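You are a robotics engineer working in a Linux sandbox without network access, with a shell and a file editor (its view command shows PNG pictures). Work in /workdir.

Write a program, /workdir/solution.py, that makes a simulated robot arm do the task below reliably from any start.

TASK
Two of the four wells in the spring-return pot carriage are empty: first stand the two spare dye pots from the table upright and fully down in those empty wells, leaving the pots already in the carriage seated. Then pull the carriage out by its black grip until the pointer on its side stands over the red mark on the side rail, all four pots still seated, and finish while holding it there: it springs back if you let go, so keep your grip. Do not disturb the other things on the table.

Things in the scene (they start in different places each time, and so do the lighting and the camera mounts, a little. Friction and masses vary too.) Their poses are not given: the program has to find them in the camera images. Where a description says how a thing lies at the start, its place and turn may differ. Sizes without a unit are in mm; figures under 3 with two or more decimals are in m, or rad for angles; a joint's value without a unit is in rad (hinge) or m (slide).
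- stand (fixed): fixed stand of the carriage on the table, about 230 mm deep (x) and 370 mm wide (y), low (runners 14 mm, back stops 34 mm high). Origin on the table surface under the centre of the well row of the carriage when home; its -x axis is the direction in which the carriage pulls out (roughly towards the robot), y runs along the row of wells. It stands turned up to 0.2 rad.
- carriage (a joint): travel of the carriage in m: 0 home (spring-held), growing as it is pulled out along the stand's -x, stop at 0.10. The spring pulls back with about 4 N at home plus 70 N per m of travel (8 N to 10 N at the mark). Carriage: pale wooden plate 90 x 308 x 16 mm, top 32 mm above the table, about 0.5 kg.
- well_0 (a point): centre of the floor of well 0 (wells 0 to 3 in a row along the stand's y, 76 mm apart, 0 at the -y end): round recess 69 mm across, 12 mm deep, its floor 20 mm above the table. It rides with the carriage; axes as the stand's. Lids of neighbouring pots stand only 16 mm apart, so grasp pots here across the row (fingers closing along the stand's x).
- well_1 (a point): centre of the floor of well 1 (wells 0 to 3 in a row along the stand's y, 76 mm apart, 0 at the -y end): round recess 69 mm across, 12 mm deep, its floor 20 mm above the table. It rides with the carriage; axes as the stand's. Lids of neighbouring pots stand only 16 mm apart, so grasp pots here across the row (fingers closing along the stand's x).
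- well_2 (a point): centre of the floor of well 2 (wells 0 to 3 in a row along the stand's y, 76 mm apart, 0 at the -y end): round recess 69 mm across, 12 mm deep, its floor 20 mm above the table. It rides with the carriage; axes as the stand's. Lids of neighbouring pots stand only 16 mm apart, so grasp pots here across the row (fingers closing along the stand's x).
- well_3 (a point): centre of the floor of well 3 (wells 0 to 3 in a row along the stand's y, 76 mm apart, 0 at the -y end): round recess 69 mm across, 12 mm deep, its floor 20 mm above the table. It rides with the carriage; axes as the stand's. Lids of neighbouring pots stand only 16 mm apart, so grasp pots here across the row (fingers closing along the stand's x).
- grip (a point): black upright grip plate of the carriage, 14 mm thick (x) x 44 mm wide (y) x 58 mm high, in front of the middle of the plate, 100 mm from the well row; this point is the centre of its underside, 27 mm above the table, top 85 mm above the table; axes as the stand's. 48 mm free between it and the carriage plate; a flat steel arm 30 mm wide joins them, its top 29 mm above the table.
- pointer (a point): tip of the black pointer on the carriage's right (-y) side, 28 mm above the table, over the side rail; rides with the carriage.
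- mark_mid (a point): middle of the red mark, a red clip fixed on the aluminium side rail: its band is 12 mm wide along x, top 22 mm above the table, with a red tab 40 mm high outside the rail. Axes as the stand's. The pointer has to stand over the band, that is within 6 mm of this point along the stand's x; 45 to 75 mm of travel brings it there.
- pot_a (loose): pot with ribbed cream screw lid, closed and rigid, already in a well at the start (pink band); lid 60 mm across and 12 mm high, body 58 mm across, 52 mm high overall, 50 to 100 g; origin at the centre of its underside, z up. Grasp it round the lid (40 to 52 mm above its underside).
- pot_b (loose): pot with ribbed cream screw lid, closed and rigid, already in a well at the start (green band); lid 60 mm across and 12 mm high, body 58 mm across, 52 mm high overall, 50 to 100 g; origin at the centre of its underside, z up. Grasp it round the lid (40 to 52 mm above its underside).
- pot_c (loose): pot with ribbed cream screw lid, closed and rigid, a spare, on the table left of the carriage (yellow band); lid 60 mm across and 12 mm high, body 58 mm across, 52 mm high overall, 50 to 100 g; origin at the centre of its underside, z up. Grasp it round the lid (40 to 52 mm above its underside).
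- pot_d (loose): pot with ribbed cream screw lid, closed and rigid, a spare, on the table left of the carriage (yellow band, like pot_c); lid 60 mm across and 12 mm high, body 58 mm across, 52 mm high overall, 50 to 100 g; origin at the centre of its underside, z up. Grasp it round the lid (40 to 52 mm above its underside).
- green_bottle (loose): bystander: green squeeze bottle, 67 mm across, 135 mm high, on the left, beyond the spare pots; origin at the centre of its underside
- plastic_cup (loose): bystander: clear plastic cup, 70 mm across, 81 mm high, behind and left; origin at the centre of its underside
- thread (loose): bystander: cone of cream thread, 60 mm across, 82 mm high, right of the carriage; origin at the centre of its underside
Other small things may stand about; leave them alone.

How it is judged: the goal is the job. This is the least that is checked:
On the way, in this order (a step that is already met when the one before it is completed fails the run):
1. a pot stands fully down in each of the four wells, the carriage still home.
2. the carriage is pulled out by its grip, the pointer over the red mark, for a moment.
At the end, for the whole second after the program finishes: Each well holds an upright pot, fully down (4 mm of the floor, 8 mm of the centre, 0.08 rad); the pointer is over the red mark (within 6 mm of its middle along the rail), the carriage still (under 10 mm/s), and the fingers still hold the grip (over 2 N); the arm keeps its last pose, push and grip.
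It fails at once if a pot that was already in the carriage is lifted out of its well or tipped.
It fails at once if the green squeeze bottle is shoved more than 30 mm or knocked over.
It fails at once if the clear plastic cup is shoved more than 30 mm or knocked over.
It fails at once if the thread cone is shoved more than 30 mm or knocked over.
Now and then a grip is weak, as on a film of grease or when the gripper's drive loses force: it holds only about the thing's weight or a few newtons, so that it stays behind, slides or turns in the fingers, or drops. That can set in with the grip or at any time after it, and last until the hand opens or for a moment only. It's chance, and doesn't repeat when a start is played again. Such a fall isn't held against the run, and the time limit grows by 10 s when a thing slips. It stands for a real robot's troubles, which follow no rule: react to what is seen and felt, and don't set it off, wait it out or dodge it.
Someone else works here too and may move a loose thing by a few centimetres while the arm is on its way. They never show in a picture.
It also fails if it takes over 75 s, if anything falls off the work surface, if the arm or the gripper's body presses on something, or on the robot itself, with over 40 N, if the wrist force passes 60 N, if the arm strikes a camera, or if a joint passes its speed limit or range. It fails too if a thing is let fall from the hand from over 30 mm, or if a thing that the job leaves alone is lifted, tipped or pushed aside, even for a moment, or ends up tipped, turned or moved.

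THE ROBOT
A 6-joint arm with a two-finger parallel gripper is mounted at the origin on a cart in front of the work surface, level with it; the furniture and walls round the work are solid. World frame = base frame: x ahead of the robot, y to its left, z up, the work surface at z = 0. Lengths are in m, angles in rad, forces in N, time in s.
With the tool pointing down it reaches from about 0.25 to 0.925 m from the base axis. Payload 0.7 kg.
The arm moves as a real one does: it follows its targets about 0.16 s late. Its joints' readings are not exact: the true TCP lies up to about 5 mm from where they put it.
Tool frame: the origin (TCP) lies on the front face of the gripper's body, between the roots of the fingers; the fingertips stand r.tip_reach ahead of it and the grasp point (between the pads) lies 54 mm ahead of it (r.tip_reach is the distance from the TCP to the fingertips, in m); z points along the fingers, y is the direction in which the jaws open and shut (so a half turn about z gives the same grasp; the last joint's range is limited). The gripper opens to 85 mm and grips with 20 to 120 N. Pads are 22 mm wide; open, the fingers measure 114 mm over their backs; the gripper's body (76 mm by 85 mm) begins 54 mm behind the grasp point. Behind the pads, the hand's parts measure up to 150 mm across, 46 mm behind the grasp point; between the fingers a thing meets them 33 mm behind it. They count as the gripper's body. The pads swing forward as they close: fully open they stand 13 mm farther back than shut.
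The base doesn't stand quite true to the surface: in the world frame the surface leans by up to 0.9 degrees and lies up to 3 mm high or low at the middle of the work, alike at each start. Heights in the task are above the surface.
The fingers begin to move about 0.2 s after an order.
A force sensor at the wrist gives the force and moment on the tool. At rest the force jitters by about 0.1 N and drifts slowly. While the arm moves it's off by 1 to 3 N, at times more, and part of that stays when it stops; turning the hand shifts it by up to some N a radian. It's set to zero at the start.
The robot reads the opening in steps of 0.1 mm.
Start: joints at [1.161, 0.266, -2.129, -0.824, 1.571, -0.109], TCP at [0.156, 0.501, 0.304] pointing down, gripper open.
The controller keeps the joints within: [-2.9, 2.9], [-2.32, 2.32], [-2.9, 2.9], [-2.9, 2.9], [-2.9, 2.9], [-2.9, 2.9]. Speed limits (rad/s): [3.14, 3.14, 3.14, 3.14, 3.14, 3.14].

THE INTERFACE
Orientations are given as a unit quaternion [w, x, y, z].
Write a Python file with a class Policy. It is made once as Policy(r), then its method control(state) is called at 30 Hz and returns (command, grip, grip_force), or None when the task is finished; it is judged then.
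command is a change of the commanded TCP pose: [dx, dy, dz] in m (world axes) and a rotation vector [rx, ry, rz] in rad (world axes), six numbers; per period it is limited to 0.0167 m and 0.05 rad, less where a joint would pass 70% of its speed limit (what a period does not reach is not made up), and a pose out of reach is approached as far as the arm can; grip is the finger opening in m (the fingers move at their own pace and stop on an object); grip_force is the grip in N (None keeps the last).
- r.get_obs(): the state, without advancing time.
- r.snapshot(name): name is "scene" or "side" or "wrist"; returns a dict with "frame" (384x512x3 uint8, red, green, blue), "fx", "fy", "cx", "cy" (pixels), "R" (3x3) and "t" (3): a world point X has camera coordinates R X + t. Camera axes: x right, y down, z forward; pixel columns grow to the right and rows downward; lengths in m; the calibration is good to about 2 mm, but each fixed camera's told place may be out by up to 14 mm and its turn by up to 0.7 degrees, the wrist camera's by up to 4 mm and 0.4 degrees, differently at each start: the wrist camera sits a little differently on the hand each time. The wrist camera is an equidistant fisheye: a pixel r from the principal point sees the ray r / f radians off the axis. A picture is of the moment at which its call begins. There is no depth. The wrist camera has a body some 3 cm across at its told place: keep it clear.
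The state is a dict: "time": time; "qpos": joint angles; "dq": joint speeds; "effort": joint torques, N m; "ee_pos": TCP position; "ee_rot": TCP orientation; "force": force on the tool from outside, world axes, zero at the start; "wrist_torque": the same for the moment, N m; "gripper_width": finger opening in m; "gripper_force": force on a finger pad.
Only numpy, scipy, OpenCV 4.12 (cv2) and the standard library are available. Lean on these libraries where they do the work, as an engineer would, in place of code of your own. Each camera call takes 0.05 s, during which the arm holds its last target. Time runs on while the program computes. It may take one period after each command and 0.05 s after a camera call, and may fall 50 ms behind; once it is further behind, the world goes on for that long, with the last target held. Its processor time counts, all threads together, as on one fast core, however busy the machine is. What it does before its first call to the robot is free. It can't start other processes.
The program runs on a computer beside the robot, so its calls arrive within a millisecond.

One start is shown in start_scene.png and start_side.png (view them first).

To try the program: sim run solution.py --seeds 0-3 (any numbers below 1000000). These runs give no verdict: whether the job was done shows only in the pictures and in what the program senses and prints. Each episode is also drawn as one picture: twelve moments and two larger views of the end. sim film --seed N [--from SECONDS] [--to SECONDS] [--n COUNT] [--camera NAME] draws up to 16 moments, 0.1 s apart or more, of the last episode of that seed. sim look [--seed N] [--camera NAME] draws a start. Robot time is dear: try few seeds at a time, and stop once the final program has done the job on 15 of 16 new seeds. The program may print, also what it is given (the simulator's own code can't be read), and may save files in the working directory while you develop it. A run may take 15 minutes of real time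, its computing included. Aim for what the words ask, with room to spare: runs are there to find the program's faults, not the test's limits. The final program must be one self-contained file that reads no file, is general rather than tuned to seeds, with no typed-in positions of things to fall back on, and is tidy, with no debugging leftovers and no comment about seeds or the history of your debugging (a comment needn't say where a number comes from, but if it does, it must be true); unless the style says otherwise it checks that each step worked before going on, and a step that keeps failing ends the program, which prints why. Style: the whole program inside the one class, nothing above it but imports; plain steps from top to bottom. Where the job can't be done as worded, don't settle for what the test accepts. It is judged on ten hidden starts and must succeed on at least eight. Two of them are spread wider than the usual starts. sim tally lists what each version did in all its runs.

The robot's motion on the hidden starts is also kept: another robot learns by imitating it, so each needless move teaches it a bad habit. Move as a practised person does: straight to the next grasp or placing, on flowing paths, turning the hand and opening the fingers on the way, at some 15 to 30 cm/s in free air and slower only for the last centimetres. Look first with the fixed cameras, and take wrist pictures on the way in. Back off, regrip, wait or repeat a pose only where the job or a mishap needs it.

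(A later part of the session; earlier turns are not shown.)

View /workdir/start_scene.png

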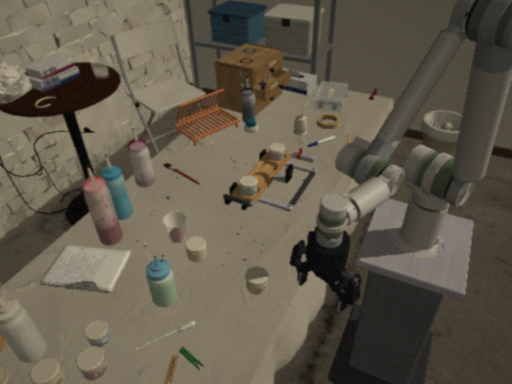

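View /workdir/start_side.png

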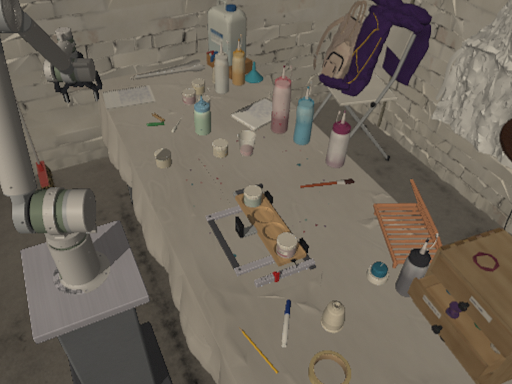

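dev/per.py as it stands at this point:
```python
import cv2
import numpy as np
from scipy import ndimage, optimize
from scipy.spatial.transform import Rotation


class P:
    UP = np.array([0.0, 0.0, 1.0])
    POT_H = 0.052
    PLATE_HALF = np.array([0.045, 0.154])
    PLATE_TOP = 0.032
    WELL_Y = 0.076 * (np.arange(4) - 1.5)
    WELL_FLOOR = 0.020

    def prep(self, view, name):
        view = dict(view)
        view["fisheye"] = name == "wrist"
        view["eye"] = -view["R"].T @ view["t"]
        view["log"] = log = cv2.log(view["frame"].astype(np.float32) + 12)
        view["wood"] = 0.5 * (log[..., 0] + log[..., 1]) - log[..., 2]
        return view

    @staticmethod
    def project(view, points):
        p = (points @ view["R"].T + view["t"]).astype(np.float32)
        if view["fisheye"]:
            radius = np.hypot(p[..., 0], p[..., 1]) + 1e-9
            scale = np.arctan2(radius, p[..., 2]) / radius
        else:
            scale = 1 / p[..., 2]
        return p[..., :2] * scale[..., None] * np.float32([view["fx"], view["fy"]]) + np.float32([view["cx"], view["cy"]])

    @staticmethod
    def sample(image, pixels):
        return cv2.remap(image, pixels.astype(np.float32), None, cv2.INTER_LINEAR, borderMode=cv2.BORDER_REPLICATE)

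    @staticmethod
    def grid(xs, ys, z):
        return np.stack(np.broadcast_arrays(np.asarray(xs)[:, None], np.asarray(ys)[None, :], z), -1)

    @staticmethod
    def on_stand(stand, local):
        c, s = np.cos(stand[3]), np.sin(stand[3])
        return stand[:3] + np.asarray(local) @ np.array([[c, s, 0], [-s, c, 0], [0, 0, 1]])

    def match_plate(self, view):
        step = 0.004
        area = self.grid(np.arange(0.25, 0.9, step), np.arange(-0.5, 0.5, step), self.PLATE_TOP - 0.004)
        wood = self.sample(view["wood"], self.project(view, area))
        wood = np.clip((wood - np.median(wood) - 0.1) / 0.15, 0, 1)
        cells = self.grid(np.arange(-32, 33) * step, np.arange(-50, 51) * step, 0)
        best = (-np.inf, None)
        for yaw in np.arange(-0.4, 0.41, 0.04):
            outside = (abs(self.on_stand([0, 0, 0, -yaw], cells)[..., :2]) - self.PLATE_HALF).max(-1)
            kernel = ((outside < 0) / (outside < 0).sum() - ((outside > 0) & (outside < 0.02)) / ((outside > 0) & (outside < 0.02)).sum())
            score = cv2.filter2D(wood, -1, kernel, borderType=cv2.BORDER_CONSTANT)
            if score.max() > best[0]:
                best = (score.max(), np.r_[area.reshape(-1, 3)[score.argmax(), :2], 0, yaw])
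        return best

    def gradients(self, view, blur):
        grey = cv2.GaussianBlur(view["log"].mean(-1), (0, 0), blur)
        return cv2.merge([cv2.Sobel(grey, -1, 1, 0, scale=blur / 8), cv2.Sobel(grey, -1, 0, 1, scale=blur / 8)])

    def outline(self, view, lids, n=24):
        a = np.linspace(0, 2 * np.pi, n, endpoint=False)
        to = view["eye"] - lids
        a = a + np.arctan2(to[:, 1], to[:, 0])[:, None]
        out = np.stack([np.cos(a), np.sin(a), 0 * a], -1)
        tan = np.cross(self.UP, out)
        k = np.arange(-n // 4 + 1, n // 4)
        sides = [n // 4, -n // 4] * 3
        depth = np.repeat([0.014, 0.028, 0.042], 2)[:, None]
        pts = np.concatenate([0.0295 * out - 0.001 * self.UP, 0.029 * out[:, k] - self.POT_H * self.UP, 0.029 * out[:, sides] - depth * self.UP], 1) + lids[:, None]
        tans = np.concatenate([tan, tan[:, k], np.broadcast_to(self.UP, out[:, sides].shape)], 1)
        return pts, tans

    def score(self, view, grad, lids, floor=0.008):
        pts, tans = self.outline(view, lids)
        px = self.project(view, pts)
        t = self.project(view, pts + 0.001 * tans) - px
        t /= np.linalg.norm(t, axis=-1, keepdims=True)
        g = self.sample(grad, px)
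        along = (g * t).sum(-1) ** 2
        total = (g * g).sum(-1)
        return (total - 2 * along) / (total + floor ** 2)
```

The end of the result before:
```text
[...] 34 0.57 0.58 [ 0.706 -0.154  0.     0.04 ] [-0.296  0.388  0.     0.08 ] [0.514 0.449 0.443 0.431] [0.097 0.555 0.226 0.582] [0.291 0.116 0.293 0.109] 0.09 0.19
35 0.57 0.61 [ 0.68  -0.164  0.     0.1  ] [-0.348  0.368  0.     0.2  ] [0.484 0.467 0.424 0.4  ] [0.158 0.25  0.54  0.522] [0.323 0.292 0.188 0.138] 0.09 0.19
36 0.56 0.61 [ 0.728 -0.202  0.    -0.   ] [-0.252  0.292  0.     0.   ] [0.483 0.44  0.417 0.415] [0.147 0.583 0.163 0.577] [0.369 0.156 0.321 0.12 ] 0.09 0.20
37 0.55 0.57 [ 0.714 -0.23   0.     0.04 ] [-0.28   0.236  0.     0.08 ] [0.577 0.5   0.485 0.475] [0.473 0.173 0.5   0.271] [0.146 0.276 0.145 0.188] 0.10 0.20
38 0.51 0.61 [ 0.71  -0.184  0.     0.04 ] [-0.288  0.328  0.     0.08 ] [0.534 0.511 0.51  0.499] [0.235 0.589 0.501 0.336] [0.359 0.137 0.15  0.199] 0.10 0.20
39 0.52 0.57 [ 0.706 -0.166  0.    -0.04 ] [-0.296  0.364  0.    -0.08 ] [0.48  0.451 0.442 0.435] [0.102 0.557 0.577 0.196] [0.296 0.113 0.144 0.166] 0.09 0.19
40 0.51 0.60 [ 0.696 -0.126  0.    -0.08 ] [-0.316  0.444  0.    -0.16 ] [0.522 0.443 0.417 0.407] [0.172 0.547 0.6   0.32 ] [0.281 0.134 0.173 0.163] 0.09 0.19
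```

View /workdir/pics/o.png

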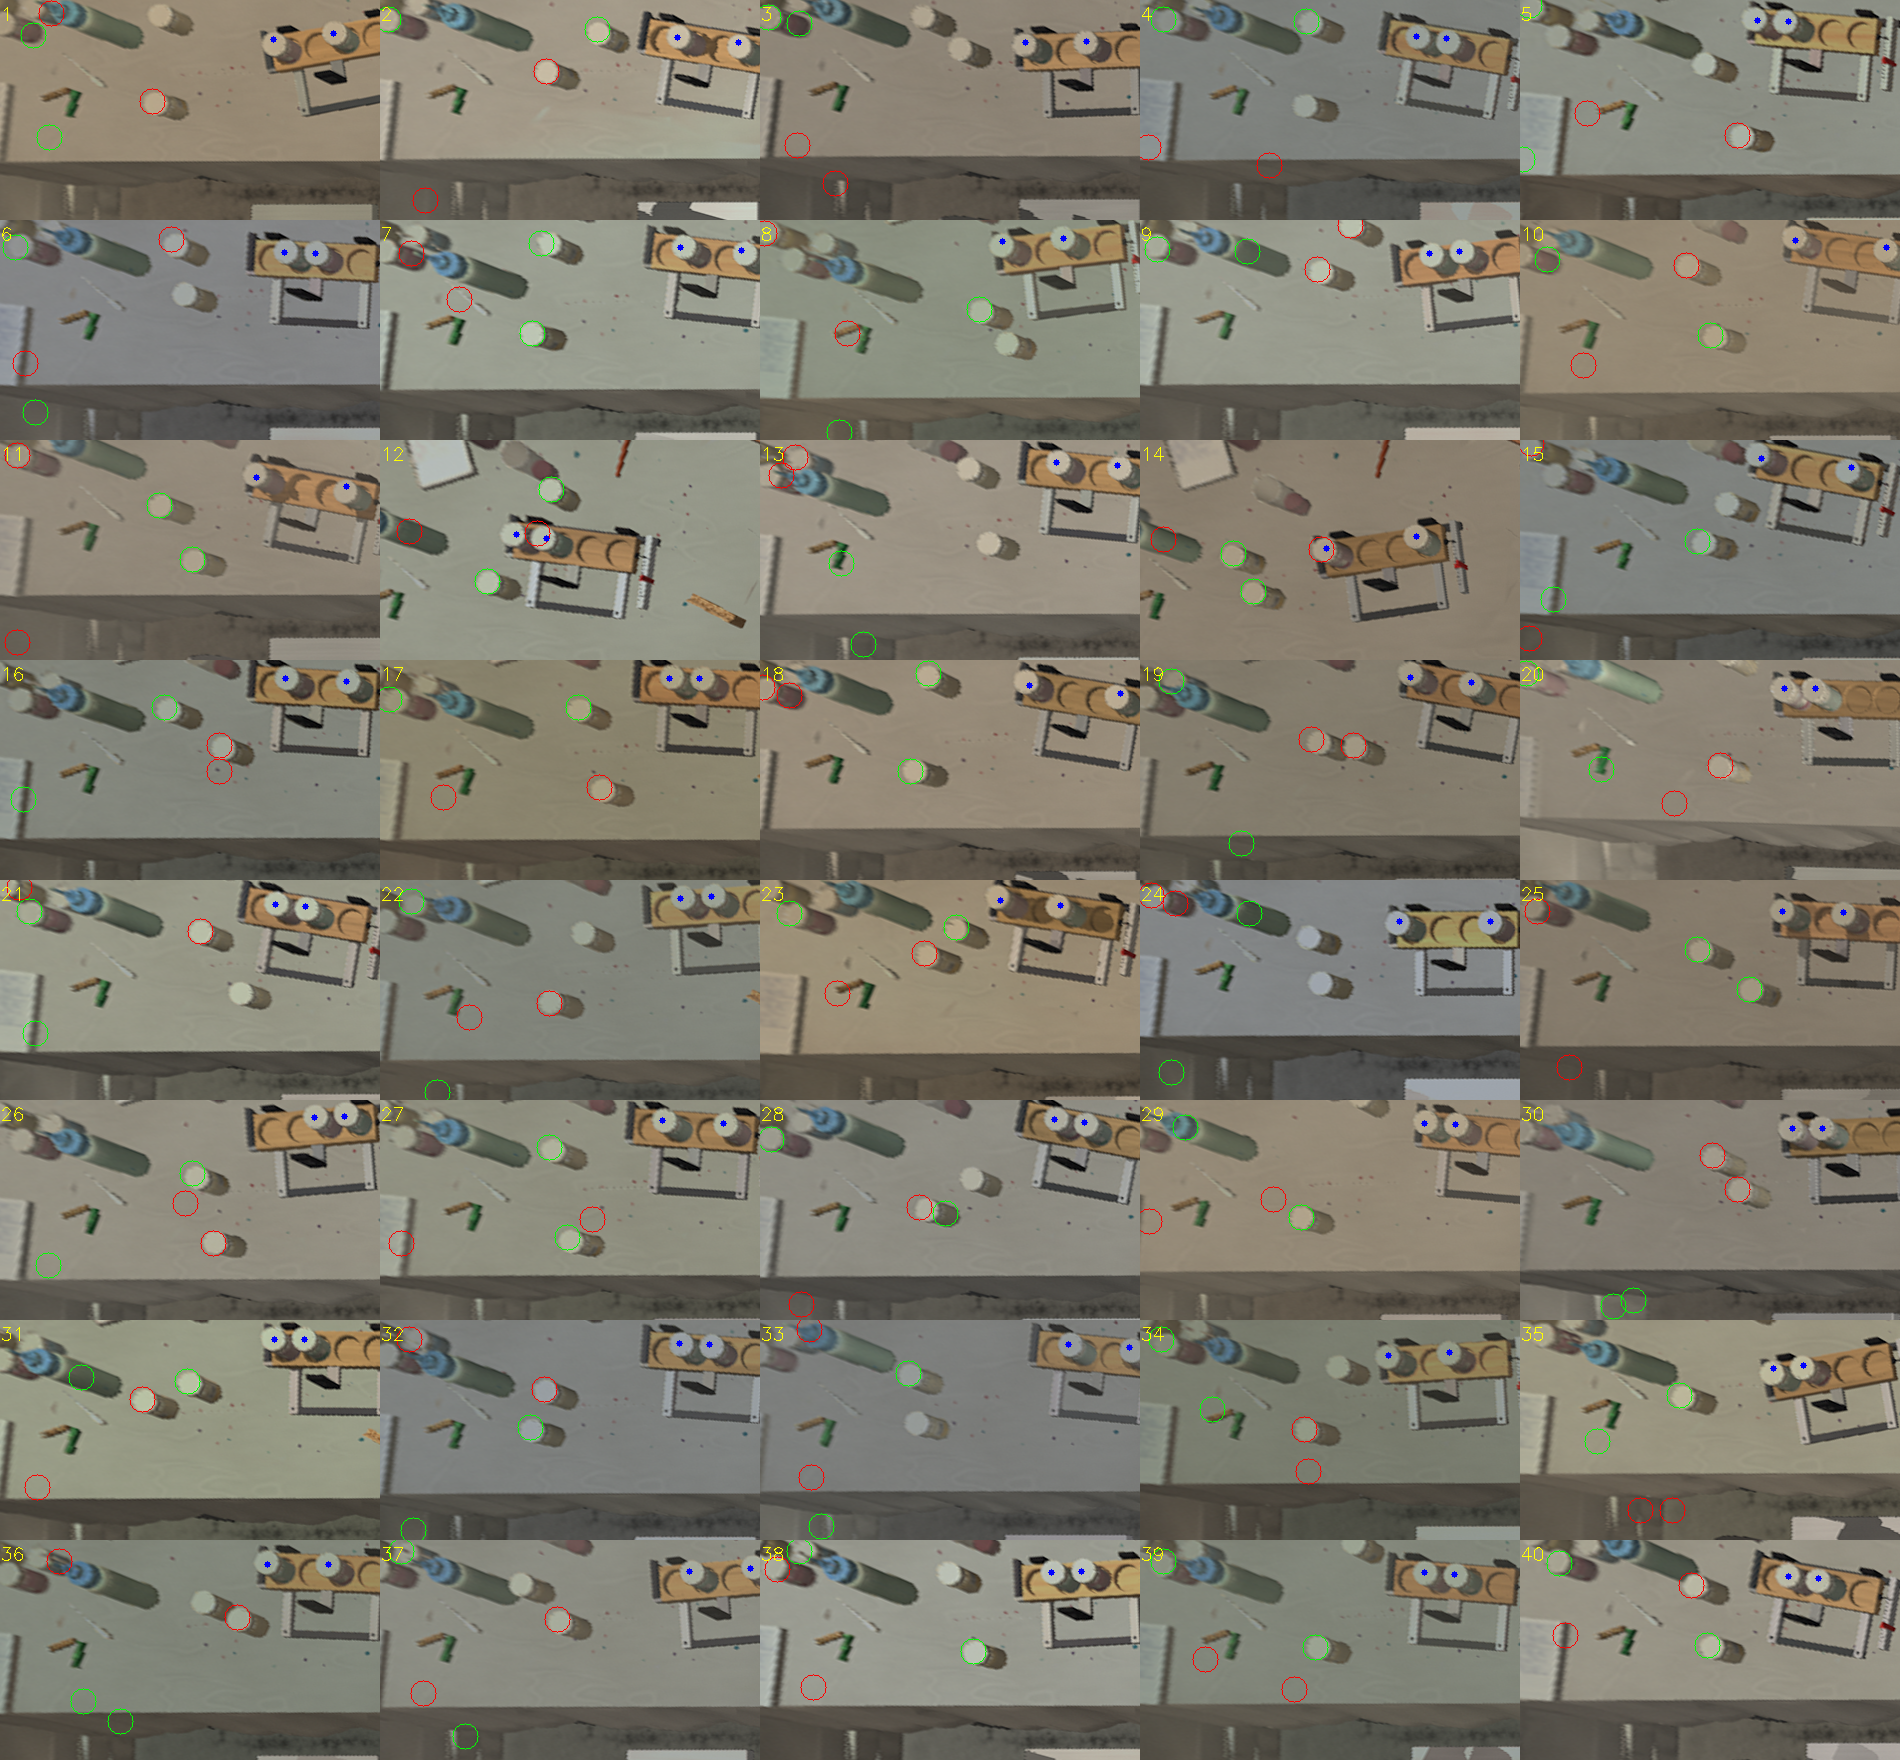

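```bash
cd /workdir; python3 - <<'E'
s=open('dev/per.py').read()
a=s.index('    def match_plate'); b=s.index('    def gradients')
s=s[:a]+'''    def match_plate(self, view):
        step = 0.004
        area = self.grid(np.arange(0.2, 0.9, step), np.arange(-0.5, 0.5, step), self.PLATE_TOP - 0.004)
        wood = self.sample(view["wood"], self.project(view, area))
        wood = np.clip((wood - np.median(wood) - 0.1) / 0.15, 0, 1)
        cells = self.grid(np.arange(-30, 31) * step, np.arange(-48, 49) * step, 0)
        best = (-np.inf, None)
        for yaw in np.arange(-0.4, 0.41, 0.04):
            plate = (abs(self.on_stand([0, 0, 0, -yaw], cells)[..., :2]) < self.PLATE_HALF).all(-1)
            _, score, _, (j, i) = cv2.minMaxLoc(cv2.matchTemplate(wood, np.float32(plate), cv2.TM_CCOEFF_NORMED))
            if score > best[0]:
                best = (score, np.r_[area[i + 30, j + 48, :2], 0, yaw])
        return best

'''+s[b:]
open('dev/per.py','w').write(s)
E
python3 dev/t1.py
```

View /workdir/pics/o.png

```text
0 1.00 0.68 [ 0.654  0.1    0.    -0.12 ] [0.236 0.368 0.    0.24 ] [0.545 0.479 0.428 0.42 ] [0.277 0.502 0.536 0.285] [0.014 0.011 0.007 0.128] 0.03 0.23
1 1.00 1.00 [ 0.696  0.27   0.    -0.24 ] [-0.112 -0.028  0.    -0.32 ] [0.526 0.511 0.439 0.437] [0.068 0.346 0.087 0.138] [0.007 0.004 0.009 0.011] 0.03 0.19
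2 1.00 1.00 [ 0.75   0.268  0.    -0.24 ] [-0.004 -0.04   0.    -0.16 ] [0.629 0.576 0.509 0.423] [0.134 0.045 0.162 0.116] [ 0.012  0.007  0.012 -0.007] 0.03 0.18
3 1.00 0.64 [ 0.624  0.092  0.    -0.18 ] [ 0.224  0.256  0.    -0.36 ] [0.584 0.478 0.47  0.464] [0.092 0.527 0.203 0.334] [0.025 0.017 0.145 0.008] 0.03 0.18
4 0.69 0.70 [ 0.532  0.058  0.    -0.18 ] [ 0.008 -0.004  0.     0.04 ] [0.853 0.847 0.559 0.522] [0.312 0.883 0.915 0.2  ] [ 0.177 -0.034 -0.036  0.239] 0.03 0.17
5 0.74 0.71 [ 0.608  0.104  0.    -0.08 ] [ 0.008 -0.016  0.     0.   ] [0.856 0.809 0.601 0.537] [0.256 0.357 0.906 0.823] [ 0.207  0.398 -0.052 -0.049] 0.03 0.17
6 0.67 0.67 [ 0.56   0.018  0.    -0.06 ] [ 0.008 -0.004  0.     0.04 ] [0.87  0.856 0.503 0.482] [0.285 0.868 0.89  0.276] [ 0.177 -0.017 -0.02   0.228] 0.03 0.18
7 1.00 0.71 [ 0.662  0.11   0.    -0.26 ] [ 0.172  0.332  0.    -0.28 ] [0.558 0.476 0.455 0.446] [0.354 0.143 0.513 0.206] [-0.008  0.197 -0.012  0.063] 0.02 0.18
8 0.71 0.66 [0.624 0.076 0.    0.1  ] [ 0.008 -0.008  0.     0.04 ] [0.832 0.829 0.508 0.472] [0.21  0.879 0.217 0.849] [ 0.162 -0.021  0.324 -0.019] 0.03 0.18
9 0.69 1.00 [ 0.454 -0.066  0.     0.06 ] [0.212 0.108 0.    0.12 ] [0.664 0.518 0.496 0.432] [0.299 0.486 0.478 0.263] [ 0.144 -0.013 -0.014  0.055] 0.03 0.18
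10 1.00 0.70 [ 0.668  0.082  0.    -0.2  ] [ 0.144  0.308  0.    -0.08 ] [0.502 0.5   0.475 0.429] [0.478 0.245 0.122 0.436] [0.008 0.152 0.152 0.   ] 0.03 0.18
11 0.71 1.00 [ 0.632  0.15   0.    -0.12 ] [-0.232 -0.284  0.    -0.16 ] [0.42  0.42  0.397 0.384] [0.523 0.174 0.282 0.414] [0.023 0.153 0.085 0.016] 0.03 0.18
12 0.74 0.70 [ 0.54   0.126  0.    -0.12 ] [ 0.008 -0.012  0.     0.   ] [0.809 0.729 0.618 0.603] [0.244 0.159 0.928 0.841] [ 0.2    0.329 -0.015 -0.011] 0.03 0.18
13 0.81 0.70 [0.682 0.134 0.    0.1  ] [0.164 0.332 0.    0.44 ] [0.466 0.434 0.43  0.429] [0.393 0.135 0.484 0.142] [0.009 0.177 0.003 0.145] 0.03 0.19
14 1.00 1.00 [ 0.718  0.28   0.    -0.34 ] [0.036 0.008 0.    0.04 ] [0.478 0.454 0.425 0.424] [0.133 0.158 0.149 0.235] [ 0.009  0.002  0.005 -0.012] 0.03 0.19
15 0.70 0.74 [ 0.606  0.09   0.    -0.2  ] [ 0.012 -0.02   0.     0.   ] [0.732 0.728 0.491 0.488] [0.928 0.18  0.098 0.825] [-0.048  0.412  0.359 -0.045] 0.03 0.19
16 0.65 0.71 [ 0.626  0.016  0.    -0.08 ] [ 0.012 -0.008  0.     0.   ] [0.835 0.829 0.555 0.544] [0.908 0.248 0.859 0.275] [-0.03   0.406 -0.03   0.294] 0.03 0.23
17 0.66 0.66 [ 0.632 -0.01   0.    -0.06 ] [ 0.008 -0.004  0.     0.04 ] [0.85  0.85  0.484 0.471] [0.272 0.874 0.888 0.263] [0.17  0.014 0.012 0.222] 0.03 0.19
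18 0.97 1.00 [ 0.768  0.286  0.    -0.12 ] [ 0.016 -0.036  0.    -0.16 ] [0.623 0.59  0.496 0.491] [0.097 0.146 0.257 0.366] [ 0.01   0.007 -0.002 -0.006] 0.03 0.20
19 1.00 0.67 [ 0.668  0.12   0.    -0.3  ] [ 0.12   0.352  0.    -0.2  ] [0.543 0.521 0.443 0.415] [0.042 0.529 0.242 0.533] [ 0.027  0.008  0.148 -0.011] 0.03 0.19
20 0.72 0.66 [ 0.57  -0.034  0.    -0.   ] [ 0.02  -0.012  0.     0.   ] [0.716 0.711 0.432 0.427] [0.104 0.221 0.81  0.823] [0.167 0.374 0.015 0.015] 0.03 0.19
21 0.66 0.67 [ 0.594  0.06   0.    -0.18 ] [ 0.004 -0.008  0.     0.04 ] [0.839 0.837 0.503 0.502] [0.226 0.88  0.902 0.295] [ 0.201 -0.009 -0.009  0.225] 0.03 0.19
22 0.68 0.67 [ 0.636 -0.064  0.     0.04 ] [ 0.008 -0.008  0.     0.08 ] [0.867 0.848 0.516 0.47 ] [0.248 0.883 0.882 0.321] [ 0.147 -0.027 -0.028  0.223] 0.03 0.18
23 0.69 0.66 [ 0.604  0.09   0.    -0.16 ] [ 0.008 -0.012  0.     0.   ] [0.739 0.596 0.452 0.45 ] [0.259 0.924 0.218 0.807] [0.168 0.023 0.264 0.023] 0.03 0.18
24 0.75 0.78 [ 0.516 -0.002  0.    -0.   ] [ 0.008 -0.02   0.     0.   ] [0.776 0.771 0.542 0.529] [0.905 0.313 0.15  0.885] [-0.081  0.457  0.466 -0.082] 0.03 0.17
25 1.00 1.00 [ 0.758  0.256  0.    -0.3  ] [ 0.028 -0.072  0.    -0.12 ] [0.491 0.454 0.454 0.441] [0.084 0.183 0.094 0.3  ] [0.015 0.011 0.011 0.005] 0.03 0.18
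26 0.67 0.72 [0.63  0.022 0.    0.06 ] [ 0.004 -0.012  0.     0.04 ] [0.83  0.812 0.498 0.487] [0.929 0.915 0.228 0.218] [ 0.001 -0.     0.375  0.283] 0.03 0.19
27 0.64 0.97 [ 0.49   0.064  0.    -0.2  ] [ 0.26 -0.08  0.    0.24] [0.464 0.456 0.445 0.435] [0.39  0.193 0.483 0.255] [0.017 0.113 0.005 0.017] 0.03 0.19
28 0.66 0.68 [ 0.616 -0.034  0.    -0.18 ] [ 0.008 -0.004  0.     0.04 ] [0.851 0.846 0.586 0.548] [0.297 0.884 0.894 0.295] [0.174 0.011 0.01  0.208] 0.03 0.19
29 0.72 0.65 [ 0.592 -0.138  0.    -0.08 ] [ 0.008 -0.012  0.     0.   ] [0.839 0.823 0.477 0.437] [0.267 0.252 0.893 0.85 ] [0.141 0.349 0.017 0.015] 0.03 0.20
30 1.00 1.00 [ 0.68   0.296  0.    -0.32 ] [-0.024  0.     0.     0.16 ] [0.602 0.572 0.422 0.405] [0.182 0.193 0.229 0.176] [ 0.004 -0.     0.004 -0.011] 0.03 0.19
31 1.00 0.67 [ 0.67   0.114  0.    -0.2  ] [ 0.092  0.38   0.    -0.4  ] [0.624 0.584 0.484 0.44 ] [0.24  0.181 0.537 0.323] [ 0.037  0.228 -0.024 -0.037] 0.03 0.20
32 0.68 0.69 [ 0.6   -0.058  0.    -0.1  ] [ 0.008 -0.004  0.     0.04 ] [0.853 0.839 0.503 0.466] [0.231 0.851 0.876 0.33 ] [ 0.156 -0.07  -0.072  0.262] 0.03 0.19
33 1.00 1.00 [ 0.52   0.064  0.    -0.3  ] [ 0.376  0.376  0.    -0.04 ] [0.557 0.491 0.449 0.396] [0.266 0.435 0.217 0.198] [-0.01   0.013  0.003 -0.037] 0.03 0.19
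34 0.72 0.66 [0.556 0.046 0.    0.04 ] [ 0.008 -0.012  0.     0.   ] [0.828 0.823 0.548 0.503] [0.273 0.886 0.179 0.854] [ 0.177 -0.011  0.304 -0.014] 0.03 0.18
35 0.73 0.65 [0.504 0.026 0.    0.18 ] [ 0.008 -0.012  0.     0.04 ] [0.817 0.795 0.554 0.473] [0.13  0.398 0.92  0.89 ] [0.169 0.364 0.009 0.008] 0.03 0.19
36 0.71 0.66 [ 0.598 -0.05   0.    -0.02 ] [ 0.012 -0.012  0.     0.04 ] [0.8   0.789 0.592 0.488] [0.177 0.841 0.248 0.83 ] [ 0.169 -0.009  0.346 -0.013] 0.03 0.19
37 0.70 0.71 [ 0.57  -0.108  0.     0.08 ] [ 0.004 -0.008  0.     0.   ] [0.842 0.823 0.456 0.419] [0.909 0.251 0.868 0.276] [-0.003  0.3   -0.005  0.241] 0.03 0.21
38 0.67 0.66 [ 0.566 -0.016  0.     0.04 ] [ 0.004 -0.008  0.     0.08 ] [0.859 0.855 0.542 0.476] [0.229 0.856 0.849 0.279] [ 0.193 -0.041 -0.043  0.264] 0.03 0.20
39 0.69 0.68 [ 0.556  0.022  0.    -0.1  ] [ 0.008 -0.004  0.     0.04 ] [0.86  0.823 0.536 0.493] [0.266 0.906 0.926 0.314] [ 0.152 -0.01  -0.008  0.223] 0.03 0.19
40 1.00 0.68 [ 0.64   0.192  0.    -0.3  ] [ 0.216  0.176  0.    -0.2  ] [0.581 0.467 0.458 0.457] [0.173 0.516 0.546 0.228] [0.063 0.002 0.001 0.094] 0.03 0.20
```

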